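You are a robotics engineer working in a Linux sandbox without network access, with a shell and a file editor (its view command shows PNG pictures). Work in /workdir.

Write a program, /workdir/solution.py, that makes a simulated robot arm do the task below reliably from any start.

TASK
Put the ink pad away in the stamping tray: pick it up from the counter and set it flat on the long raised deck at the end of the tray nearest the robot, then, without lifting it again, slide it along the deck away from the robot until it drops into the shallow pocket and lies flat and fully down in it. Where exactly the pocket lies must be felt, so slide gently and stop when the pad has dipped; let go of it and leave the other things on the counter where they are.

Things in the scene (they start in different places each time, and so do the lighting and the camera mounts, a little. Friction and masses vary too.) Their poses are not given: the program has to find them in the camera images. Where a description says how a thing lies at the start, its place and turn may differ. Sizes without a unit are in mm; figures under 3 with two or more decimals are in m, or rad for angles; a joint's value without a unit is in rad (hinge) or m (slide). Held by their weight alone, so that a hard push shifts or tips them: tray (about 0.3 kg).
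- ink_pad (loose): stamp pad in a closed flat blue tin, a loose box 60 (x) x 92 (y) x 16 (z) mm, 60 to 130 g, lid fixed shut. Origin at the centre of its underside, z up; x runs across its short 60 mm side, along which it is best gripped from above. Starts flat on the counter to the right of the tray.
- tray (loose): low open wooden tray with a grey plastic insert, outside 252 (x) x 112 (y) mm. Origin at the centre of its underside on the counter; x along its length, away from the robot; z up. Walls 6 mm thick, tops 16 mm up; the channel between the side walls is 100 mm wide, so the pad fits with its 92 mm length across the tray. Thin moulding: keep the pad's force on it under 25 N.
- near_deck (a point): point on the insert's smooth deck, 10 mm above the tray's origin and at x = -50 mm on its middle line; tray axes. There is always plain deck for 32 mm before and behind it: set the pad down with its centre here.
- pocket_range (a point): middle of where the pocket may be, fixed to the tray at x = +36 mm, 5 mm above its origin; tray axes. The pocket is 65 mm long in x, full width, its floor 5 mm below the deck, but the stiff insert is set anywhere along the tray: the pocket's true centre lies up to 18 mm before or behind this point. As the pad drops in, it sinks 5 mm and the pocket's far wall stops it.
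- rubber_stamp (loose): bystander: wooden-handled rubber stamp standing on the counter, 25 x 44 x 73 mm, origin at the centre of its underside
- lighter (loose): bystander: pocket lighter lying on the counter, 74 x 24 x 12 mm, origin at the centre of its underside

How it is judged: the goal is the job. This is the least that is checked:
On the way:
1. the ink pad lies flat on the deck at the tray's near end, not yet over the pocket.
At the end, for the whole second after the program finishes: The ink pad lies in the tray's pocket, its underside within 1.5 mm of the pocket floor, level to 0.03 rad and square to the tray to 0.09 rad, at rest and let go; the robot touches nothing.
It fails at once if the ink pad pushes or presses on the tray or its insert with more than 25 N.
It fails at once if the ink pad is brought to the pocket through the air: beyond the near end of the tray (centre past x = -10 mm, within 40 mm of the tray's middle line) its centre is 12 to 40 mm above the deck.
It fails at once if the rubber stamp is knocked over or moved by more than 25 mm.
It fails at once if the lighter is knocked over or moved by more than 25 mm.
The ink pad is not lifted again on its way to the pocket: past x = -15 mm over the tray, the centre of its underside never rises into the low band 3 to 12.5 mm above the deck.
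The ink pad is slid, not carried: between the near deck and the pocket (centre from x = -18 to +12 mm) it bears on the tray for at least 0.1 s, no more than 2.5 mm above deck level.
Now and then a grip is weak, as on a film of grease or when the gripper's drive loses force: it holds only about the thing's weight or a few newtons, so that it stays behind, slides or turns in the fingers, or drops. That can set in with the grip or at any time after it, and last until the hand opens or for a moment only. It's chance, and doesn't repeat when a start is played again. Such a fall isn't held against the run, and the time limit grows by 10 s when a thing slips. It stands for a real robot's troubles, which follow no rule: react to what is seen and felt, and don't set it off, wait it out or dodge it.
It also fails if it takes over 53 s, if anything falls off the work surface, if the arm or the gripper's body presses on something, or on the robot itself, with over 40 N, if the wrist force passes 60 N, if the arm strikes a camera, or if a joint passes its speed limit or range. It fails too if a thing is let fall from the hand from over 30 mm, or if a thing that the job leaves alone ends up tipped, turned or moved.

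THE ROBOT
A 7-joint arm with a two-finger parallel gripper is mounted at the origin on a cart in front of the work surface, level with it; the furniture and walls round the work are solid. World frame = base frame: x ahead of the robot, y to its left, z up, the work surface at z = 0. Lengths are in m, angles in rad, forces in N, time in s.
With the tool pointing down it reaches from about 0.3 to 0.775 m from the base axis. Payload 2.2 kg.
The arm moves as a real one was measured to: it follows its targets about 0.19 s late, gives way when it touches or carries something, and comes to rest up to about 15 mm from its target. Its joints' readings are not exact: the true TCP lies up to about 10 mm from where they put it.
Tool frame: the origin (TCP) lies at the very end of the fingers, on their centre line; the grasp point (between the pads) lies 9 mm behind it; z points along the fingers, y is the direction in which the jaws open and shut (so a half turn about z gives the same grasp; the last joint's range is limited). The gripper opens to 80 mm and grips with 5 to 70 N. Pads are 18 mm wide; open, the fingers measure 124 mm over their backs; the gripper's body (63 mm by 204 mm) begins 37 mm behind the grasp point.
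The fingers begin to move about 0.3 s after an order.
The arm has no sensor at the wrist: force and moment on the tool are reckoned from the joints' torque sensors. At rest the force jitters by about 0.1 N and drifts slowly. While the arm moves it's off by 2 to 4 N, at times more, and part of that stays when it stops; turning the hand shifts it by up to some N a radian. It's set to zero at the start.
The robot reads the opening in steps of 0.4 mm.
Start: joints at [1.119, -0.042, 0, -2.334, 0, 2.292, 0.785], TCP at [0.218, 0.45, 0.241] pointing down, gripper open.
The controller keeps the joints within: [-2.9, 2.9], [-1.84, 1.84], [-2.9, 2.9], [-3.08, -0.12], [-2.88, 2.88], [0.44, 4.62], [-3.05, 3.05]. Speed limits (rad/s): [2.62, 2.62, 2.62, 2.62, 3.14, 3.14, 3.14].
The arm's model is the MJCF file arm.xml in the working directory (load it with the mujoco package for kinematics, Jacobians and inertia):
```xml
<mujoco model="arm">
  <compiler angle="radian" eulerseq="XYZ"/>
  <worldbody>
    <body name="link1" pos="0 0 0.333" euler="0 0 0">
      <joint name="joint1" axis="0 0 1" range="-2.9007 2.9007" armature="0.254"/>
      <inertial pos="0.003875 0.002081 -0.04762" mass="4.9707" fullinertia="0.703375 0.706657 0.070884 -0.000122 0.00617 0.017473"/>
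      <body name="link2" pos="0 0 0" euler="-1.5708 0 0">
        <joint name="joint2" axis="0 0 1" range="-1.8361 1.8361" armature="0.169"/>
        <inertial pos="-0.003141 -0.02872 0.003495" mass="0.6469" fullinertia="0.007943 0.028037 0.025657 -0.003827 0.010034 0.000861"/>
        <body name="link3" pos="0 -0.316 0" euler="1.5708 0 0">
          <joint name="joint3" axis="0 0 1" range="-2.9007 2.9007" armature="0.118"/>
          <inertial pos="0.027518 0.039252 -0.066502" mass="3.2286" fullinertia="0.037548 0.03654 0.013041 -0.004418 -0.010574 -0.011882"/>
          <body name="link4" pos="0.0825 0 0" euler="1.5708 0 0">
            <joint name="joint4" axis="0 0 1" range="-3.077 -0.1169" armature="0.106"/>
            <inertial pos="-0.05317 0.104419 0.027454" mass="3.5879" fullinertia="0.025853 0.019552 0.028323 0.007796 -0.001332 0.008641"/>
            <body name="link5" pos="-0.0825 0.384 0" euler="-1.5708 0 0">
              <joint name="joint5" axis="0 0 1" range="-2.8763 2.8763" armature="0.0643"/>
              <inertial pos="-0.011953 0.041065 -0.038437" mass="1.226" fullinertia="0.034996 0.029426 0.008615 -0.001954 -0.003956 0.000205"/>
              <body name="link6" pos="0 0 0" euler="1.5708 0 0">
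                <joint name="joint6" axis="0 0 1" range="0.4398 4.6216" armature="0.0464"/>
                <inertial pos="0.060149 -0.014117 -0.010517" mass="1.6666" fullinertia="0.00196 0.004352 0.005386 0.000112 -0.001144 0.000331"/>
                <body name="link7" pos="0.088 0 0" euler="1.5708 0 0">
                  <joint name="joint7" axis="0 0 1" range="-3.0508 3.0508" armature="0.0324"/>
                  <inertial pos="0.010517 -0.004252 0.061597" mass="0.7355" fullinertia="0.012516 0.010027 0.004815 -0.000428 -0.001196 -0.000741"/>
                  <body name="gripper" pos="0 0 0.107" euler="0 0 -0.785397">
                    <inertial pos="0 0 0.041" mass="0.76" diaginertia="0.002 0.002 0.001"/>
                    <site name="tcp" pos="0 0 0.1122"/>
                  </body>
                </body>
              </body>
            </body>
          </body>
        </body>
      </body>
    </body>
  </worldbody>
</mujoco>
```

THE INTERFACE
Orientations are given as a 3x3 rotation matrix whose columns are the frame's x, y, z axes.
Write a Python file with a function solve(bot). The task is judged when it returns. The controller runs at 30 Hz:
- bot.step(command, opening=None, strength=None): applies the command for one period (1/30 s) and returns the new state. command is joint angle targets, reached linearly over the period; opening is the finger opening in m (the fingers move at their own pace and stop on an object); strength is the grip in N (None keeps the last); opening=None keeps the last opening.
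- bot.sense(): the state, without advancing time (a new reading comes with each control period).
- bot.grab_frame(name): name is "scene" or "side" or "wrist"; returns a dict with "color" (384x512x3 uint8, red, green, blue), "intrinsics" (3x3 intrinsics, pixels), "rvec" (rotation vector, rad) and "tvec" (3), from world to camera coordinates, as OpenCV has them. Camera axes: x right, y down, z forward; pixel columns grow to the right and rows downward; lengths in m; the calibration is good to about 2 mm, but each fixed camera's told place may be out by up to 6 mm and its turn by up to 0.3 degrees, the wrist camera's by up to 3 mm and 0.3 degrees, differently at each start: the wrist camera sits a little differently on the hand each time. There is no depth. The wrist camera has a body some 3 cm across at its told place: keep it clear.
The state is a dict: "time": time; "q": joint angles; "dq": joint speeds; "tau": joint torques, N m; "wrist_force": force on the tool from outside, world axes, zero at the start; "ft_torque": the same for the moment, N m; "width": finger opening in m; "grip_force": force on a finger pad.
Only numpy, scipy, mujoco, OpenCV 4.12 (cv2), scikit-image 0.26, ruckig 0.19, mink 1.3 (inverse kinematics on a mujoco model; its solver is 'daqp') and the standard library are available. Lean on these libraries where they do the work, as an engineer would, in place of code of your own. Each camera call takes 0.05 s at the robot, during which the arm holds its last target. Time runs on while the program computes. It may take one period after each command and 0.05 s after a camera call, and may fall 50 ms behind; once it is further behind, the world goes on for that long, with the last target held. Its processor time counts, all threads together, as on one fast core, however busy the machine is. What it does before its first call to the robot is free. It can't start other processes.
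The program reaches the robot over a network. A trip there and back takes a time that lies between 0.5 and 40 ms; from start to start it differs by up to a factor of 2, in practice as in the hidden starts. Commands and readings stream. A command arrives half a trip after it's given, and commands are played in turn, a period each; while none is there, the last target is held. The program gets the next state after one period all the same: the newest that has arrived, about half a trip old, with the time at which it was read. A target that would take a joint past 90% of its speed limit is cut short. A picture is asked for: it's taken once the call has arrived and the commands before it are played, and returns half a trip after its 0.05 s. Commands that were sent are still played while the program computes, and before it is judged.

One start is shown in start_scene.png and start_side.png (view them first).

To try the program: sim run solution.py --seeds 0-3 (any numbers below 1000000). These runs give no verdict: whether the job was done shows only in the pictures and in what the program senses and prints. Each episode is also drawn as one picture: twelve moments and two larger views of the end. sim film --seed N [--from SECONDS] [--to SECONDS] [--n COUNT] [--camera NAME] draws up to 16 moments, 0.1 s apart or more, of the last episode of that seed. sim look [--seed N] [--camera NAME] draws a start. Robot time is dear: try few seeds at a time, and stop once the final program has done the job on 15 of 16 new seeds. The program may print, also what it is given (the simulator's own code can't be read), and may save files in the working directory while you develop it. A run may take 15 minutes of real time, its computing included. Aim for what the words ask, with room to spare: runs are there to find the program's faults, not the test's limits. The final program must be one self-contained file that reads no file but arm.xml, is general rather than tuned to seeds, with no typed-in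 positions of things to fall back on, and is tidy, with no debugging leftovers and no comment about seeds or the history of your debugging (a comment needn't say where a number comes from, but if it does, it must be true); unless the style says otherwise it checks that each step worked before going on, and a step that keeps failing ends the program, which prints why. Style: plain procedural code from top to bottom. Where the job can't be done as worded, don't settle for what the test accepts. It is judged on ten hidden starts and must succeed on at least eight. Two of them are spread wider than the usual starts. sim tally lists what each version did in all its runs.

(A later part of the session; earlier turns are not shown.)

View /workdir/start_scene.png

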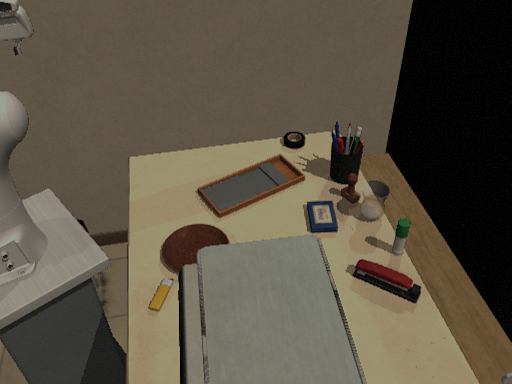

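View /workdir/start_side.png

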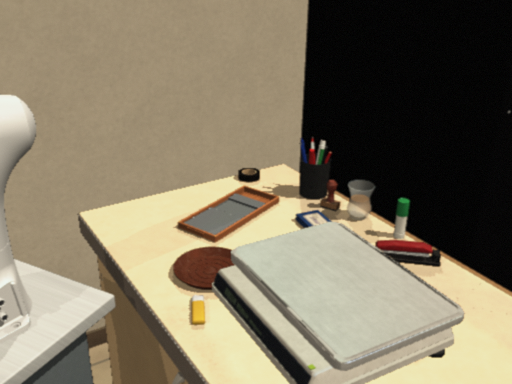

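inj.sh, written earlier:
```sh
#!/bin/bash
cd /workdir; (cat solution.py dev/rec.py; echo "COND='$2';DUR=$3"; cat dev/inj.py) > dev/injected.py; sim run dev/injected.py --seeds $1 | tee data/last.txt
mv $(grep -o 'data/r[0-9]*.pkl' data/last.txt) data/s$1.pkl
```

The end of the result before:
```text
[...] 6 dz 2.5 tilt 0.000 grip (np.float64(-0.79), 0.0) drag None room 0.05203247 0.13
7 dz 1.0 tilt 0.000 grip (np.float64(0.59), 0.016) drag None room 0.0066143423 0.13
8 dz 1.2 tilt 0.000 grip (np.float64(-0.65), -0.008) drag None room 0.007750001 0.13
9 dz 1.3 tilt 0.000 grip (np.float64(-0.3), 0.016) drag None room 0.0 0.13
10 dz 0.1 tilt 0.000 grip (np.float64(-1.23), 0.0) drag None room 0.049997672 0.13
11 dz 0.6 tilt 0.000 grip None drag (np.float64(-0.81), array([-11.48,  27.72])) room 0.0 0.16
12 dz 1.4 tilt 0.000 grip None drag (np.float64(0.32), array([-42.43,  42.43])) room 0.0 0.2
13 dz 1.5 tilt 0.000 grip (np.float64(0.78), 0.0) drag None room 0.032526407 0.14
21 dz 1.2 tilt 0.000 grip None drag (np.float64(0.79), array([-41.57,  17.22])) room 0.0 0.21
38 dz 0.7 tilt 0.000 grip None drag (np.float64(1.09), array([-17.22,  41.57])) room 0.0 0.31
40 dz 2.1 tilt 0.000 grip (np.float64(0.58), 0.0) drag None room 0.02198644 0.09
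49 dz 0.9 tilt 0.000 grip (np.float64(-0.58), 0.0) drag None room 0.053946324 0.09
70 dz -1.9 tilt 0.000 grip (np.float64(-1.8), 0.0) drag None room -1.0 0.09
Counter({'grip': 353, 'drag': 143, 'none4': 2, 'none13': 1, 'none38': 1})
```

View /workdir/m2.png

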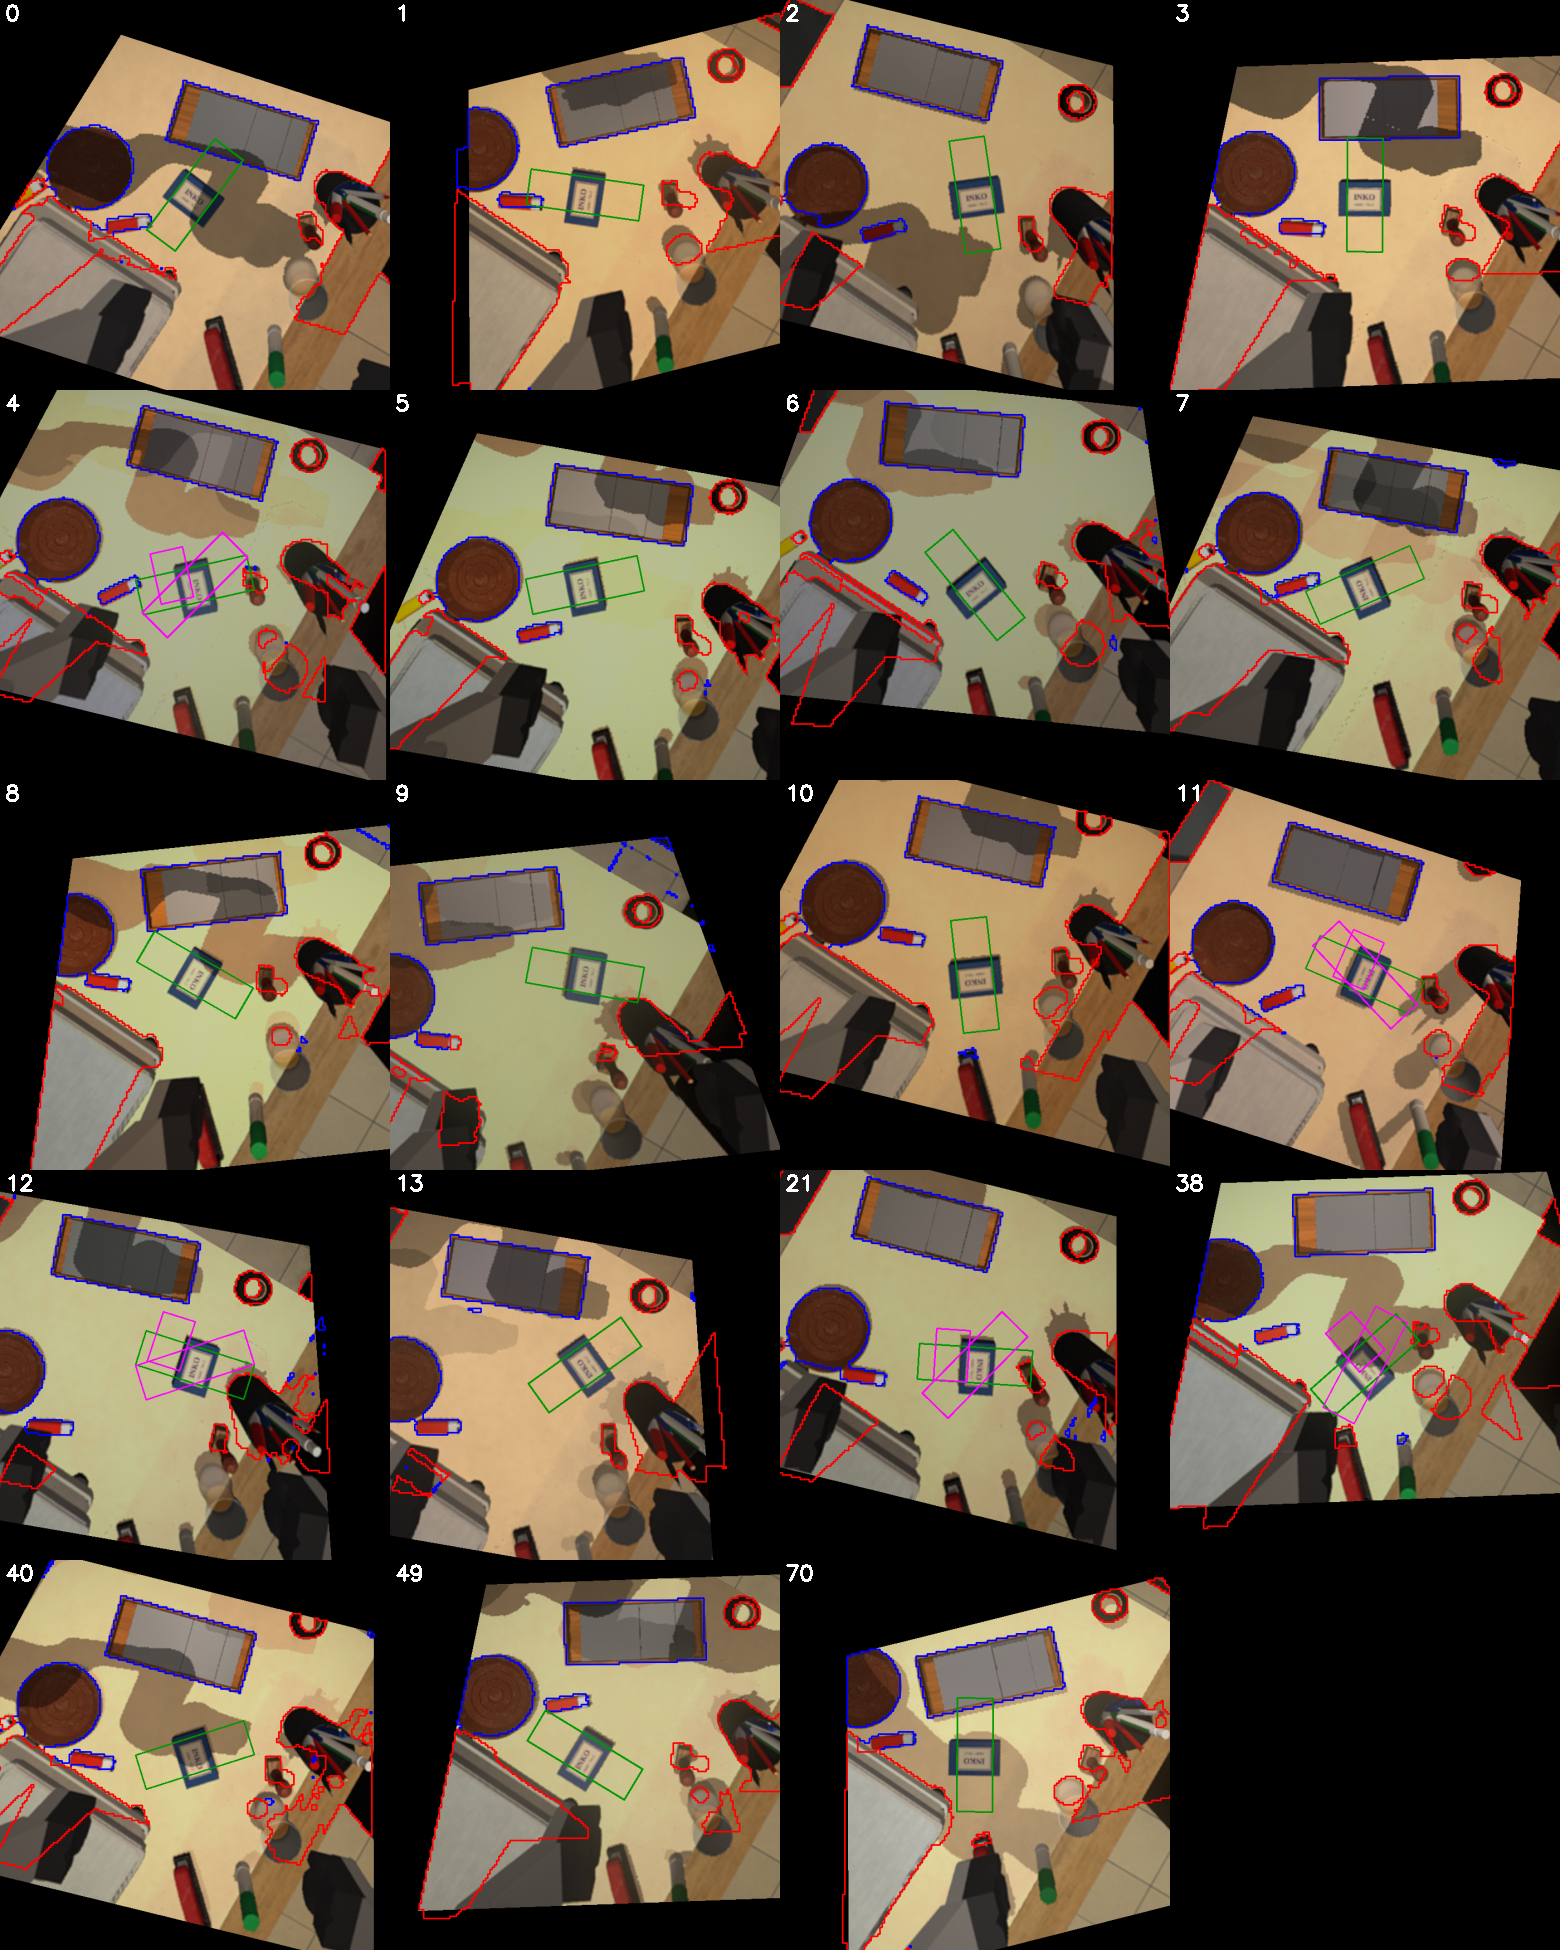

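```bash
cd /workdir && awk 'length>100' solution.py; dev/inj.sh 13 "-101<y<-60 and z>30 and abs(np.sin(arm.ref[3]-yaw_of(_T[0])-np.pi/2))<.02 and abs(x+50)<3" 0.3; ls -t *.png | head -3; ls
```

```text
seed 13: ran (37.65 s, 0.45 s of it while the program computed)
  peaks (forces smoothed over 0.04 s; joint_speed as a share of its limit): {'wrist_N': 5.18, 'joint_speed': 0.47}
  printed:
      4.4 s  picking up the pad
    INJECT at 16.4 -49.974113797648265 -97.53437701588524 37.18761786061565
     17.1 s  the pad slipped out of the fingers
     20.1 s  picking up the pad
     28.9 s  the pad is set down
     34.6 s  felt a dip
     36.3 s  done: the pad lies in the pocket at x = 21 mm, 4.9 mm below the deck
    LOG data/r584755.pkl
    raw peak Fz while sliding 8.3
seed 13 drawn, picture: /workdir/pics/film_28_13.png
1 run
m2.png
w.png
m.png
arm.xml
data
dev
m.png
m2.png
m3.png
m4.png
pics
solution.py
start_scene.png
start_side.png
w.png
w10.png
```

View /workdir/pics/film_28_13.png

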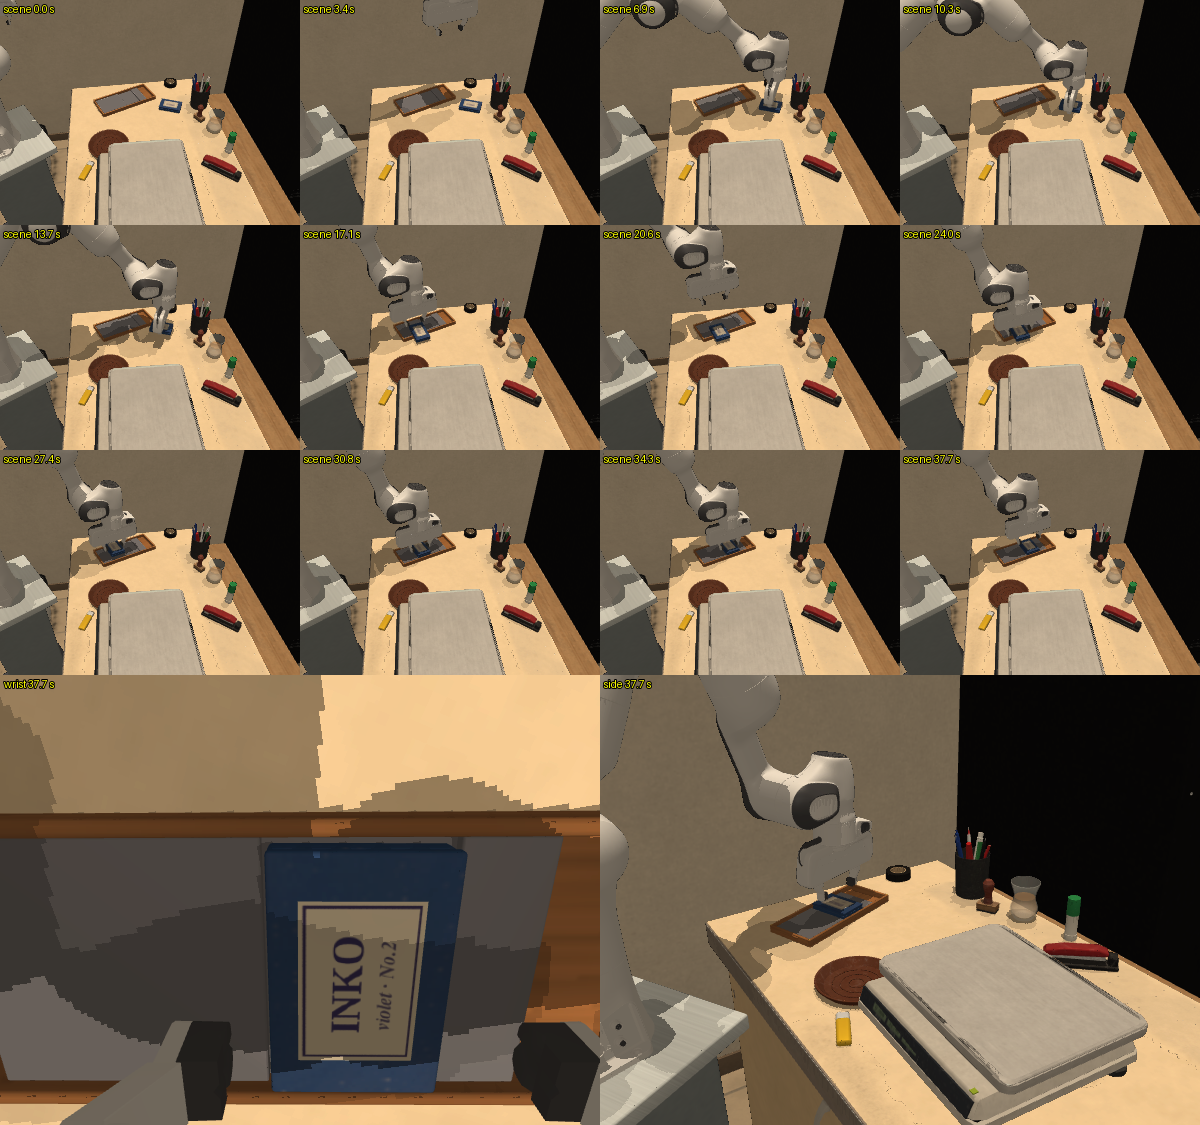

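```bash
cd /workdir && sim run solution.py --seeds 200-203
```

```text
seed 200: ran (28.87 s, 0.26 s of it while the program computed)
  peaks (forces smoothed over 0.04 s; joint_speed as a share of its limit): {'wrist_N': 5.79, 'joint_speed': 0.47}
  printed:
      4.4 s  picking up the pad
     18.2 s  the pad is set down
     25.9 s  felt a dip
     27.6 s  done: the pad lies in the pocket at x = 51 mm, 4.0 mm below the deck
seed 201: ran (36.88 s, 0.28 s of it while the program computed)
  peaks (forces smoothed over 0.04 s; joint_speed as a share of its limit): {'wrist_N': 9.2, 'joint_speed': 0.48}
  printed:
      4.4 s  no room for the hand: drawing the pad clear of its neighbours
     13.3 s  picking up the pad
     26.6 s  the pad is set down
     33.9 s  felt a dip
     35.6 s  done: the pad lies in the pocket at x = 35 mm, 4.6 mm below the deck
seed 202: ran (45.31 s, 0.35 s of it while the program computed)
  peaks (forces smoothed over 0.04 s; joint_speed as a share of its limit): {'wrist_N': 9.49, 'joint_speed': 0.51}
  printed:
      4.5 s  no room for the hand: drawing the pad clear of its neighbours
     13.4 s  no room for the hand: drawing the pad clear of its neighbours
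     21.8 s  picking up the pad
     35.7 s  the pad is set down
     42.4 s  felt a dip
     44.0 s  done: the pad lies in the pocket at x = 29 mm, 5.0 mm below the deck
seed 203: ran (28.7 s, 0.27 s of it while the program computed)
  peaks (forces smoothed over 0.04 s; joint_speed as a share of its limit): {'wrist_N': 7.51, 'joint_speed': 0.48}
  printed:
      4.5 s  picking up the pad
     19.1 s  the pad is set down
     25.8 s  felt a dip
     27.4 s  done: the pad lies in the pocket at x = 30 mm, 5.1 mm below the deck
seed 200 drawn, picture: /workdir/pics/film_32_200.png
seed 201 drawn, picture: /workdir/pics/film_32_201.png
seed 202 drawn, picture: /workdir/pics/film_32_202.png
seed 203 drawn, picture: /workdir/pics/film_32_203.png
4 run
```

```bash
cd /workdir && cat > dev/ends.py <<'E'
import sys,cv2,numpy as np,glob,os
ims=[]
for s in sys.argv[1:]:
    f=max(glob.glob(f'pics/film_*_{s}.png'),key=os.path.getmtime);im=cv2.imread(f)
    x=np.hstack([cv2.resize(im[:225,:300],(600,450)),im[675:]]);cv2.putText(x,s,(10,440),0,1.2,(0,0,255),3);ims.append(x)
cv2.imwrite('e.png',np.vstack(ims))
E
python dev/ends.py 200 201 202 203; sim film --seed 202 --from 6 --to 24 --n 16 --camera side
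```

View /workdir/e.png

```text
picture: /workdir/pics/part_0_202.png
```

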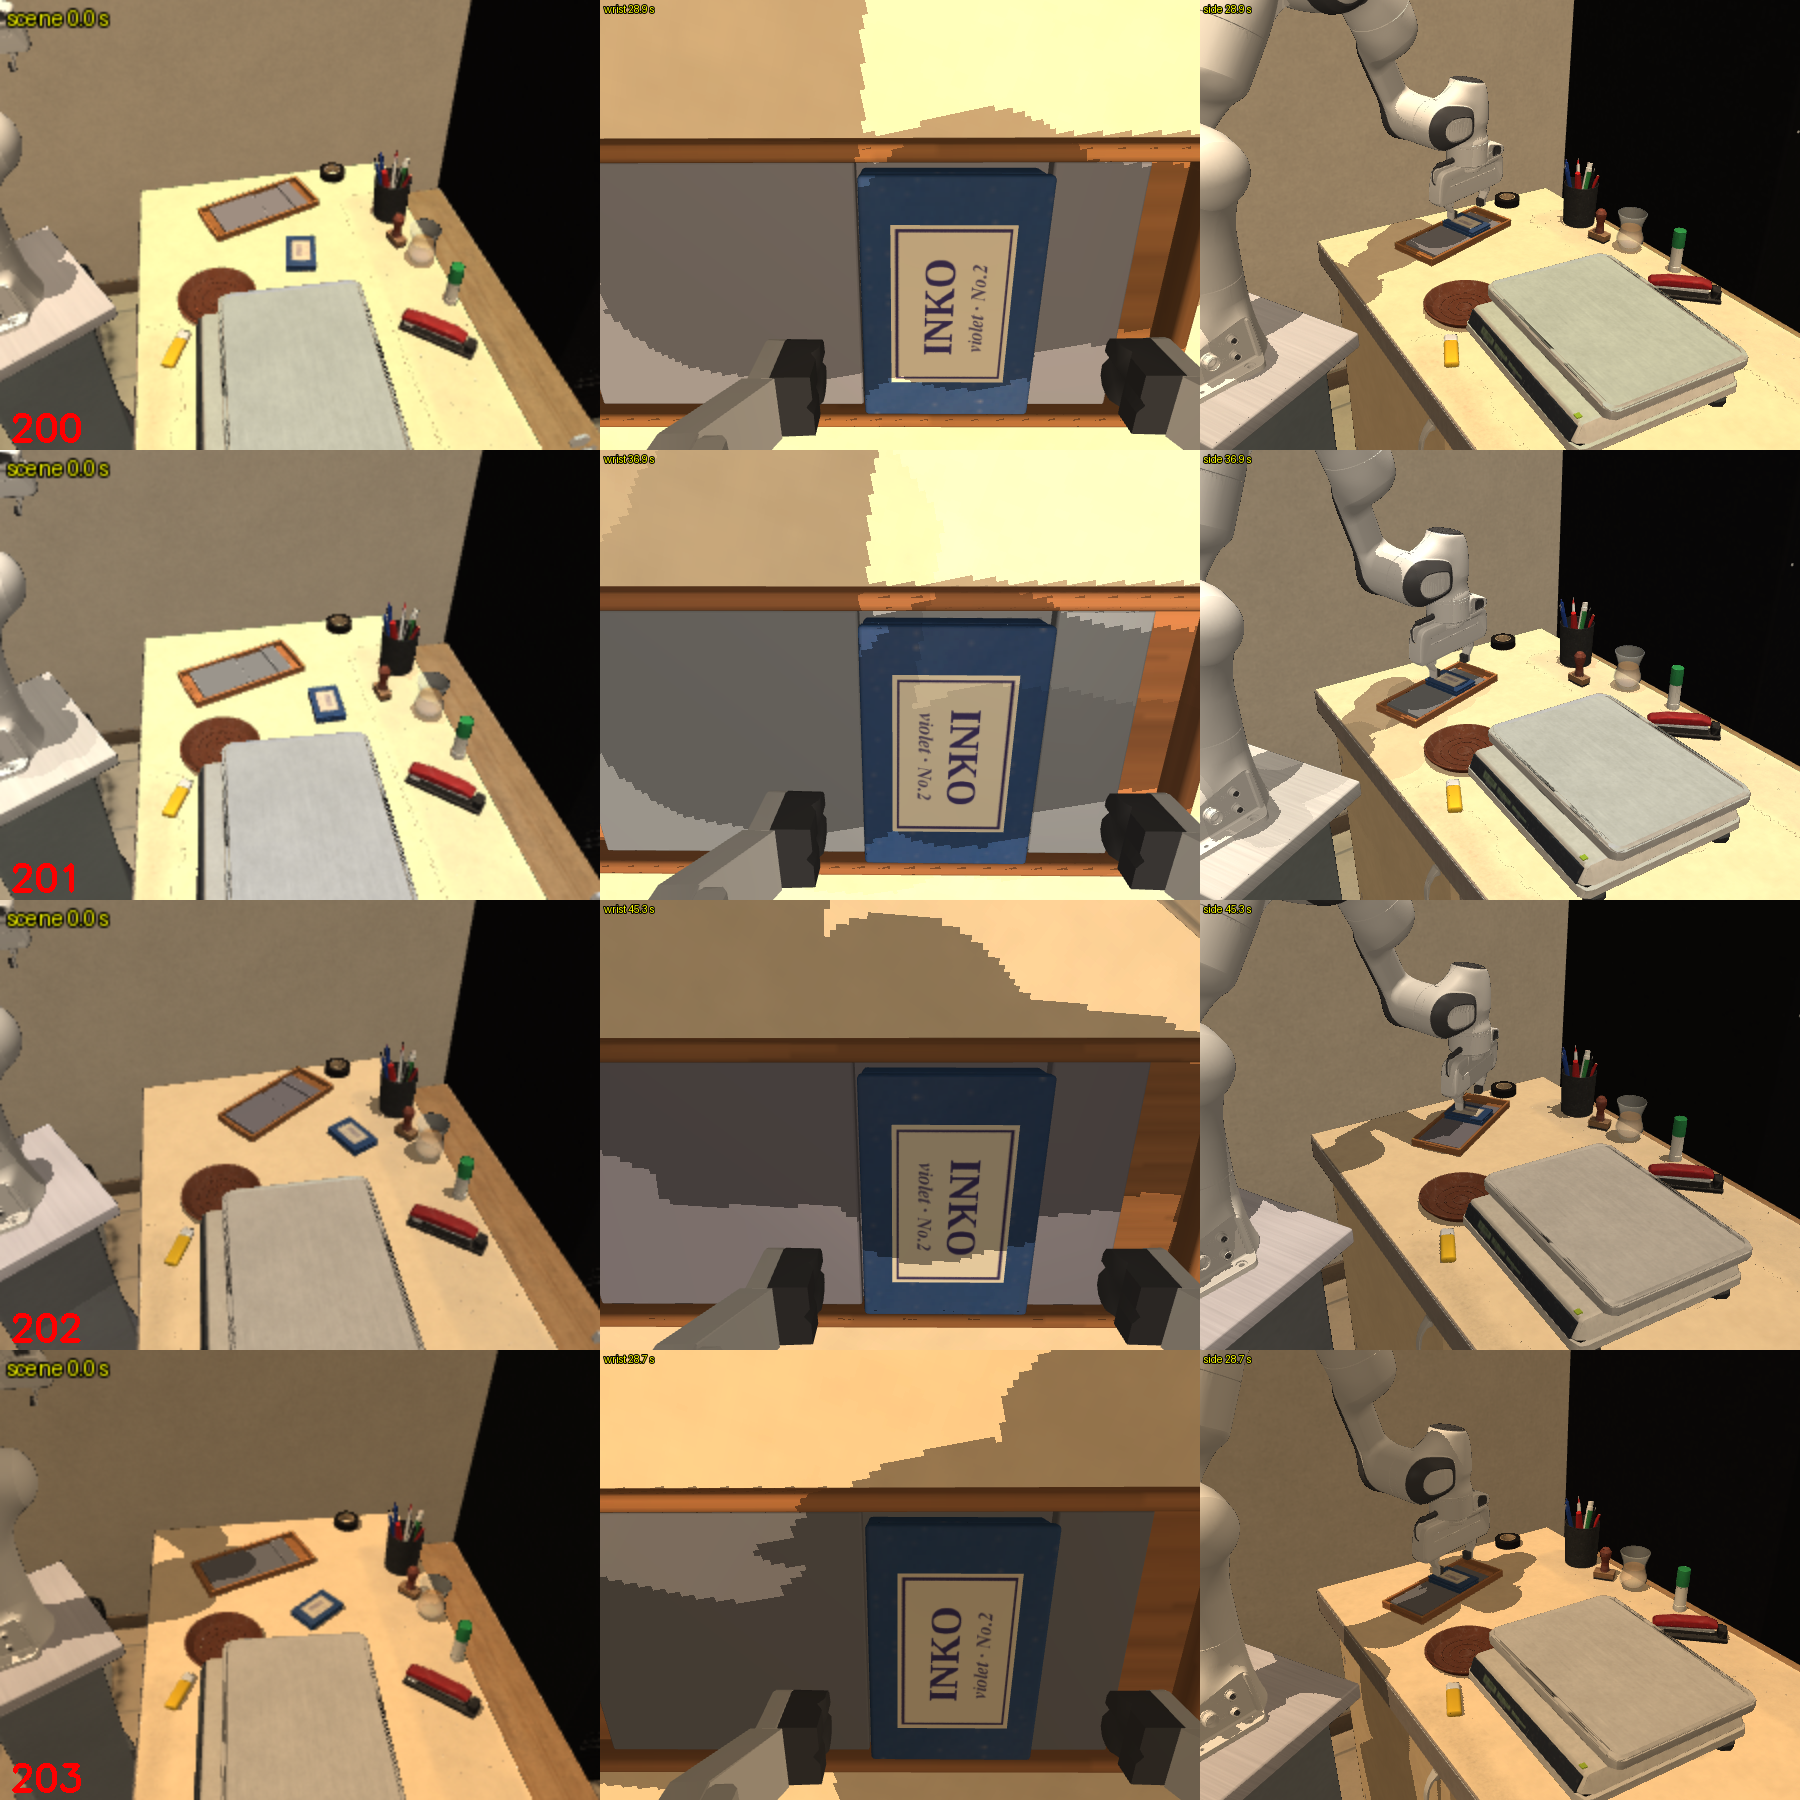

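View /workdir/pics/part_0_202.png

```bash
cd /workdir && sim film --seed 202 --from 3.5 --to 23 --n 16 --camera wrist
```

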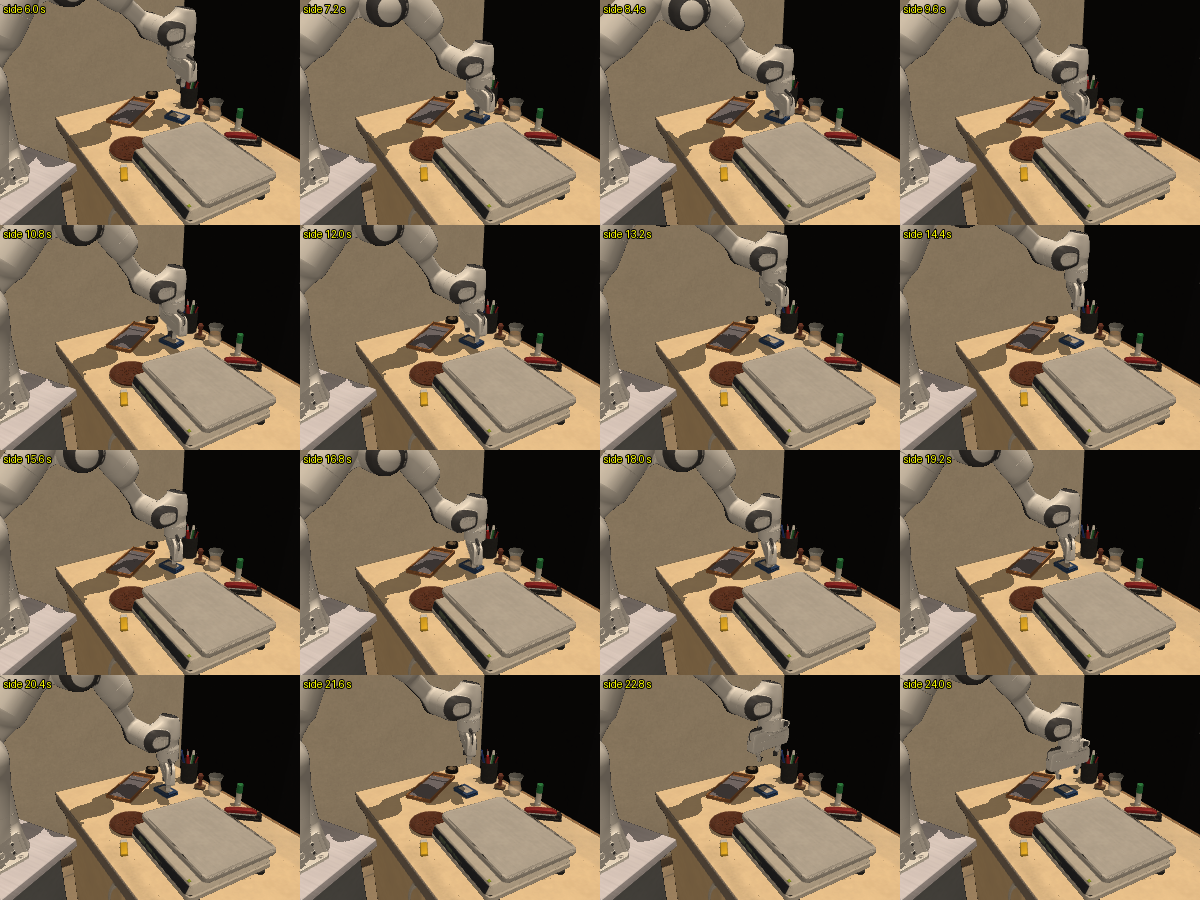

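```text
picture: /workdir/pics/part_1_202.png
```

View /workdir/pics/part_1_202.png

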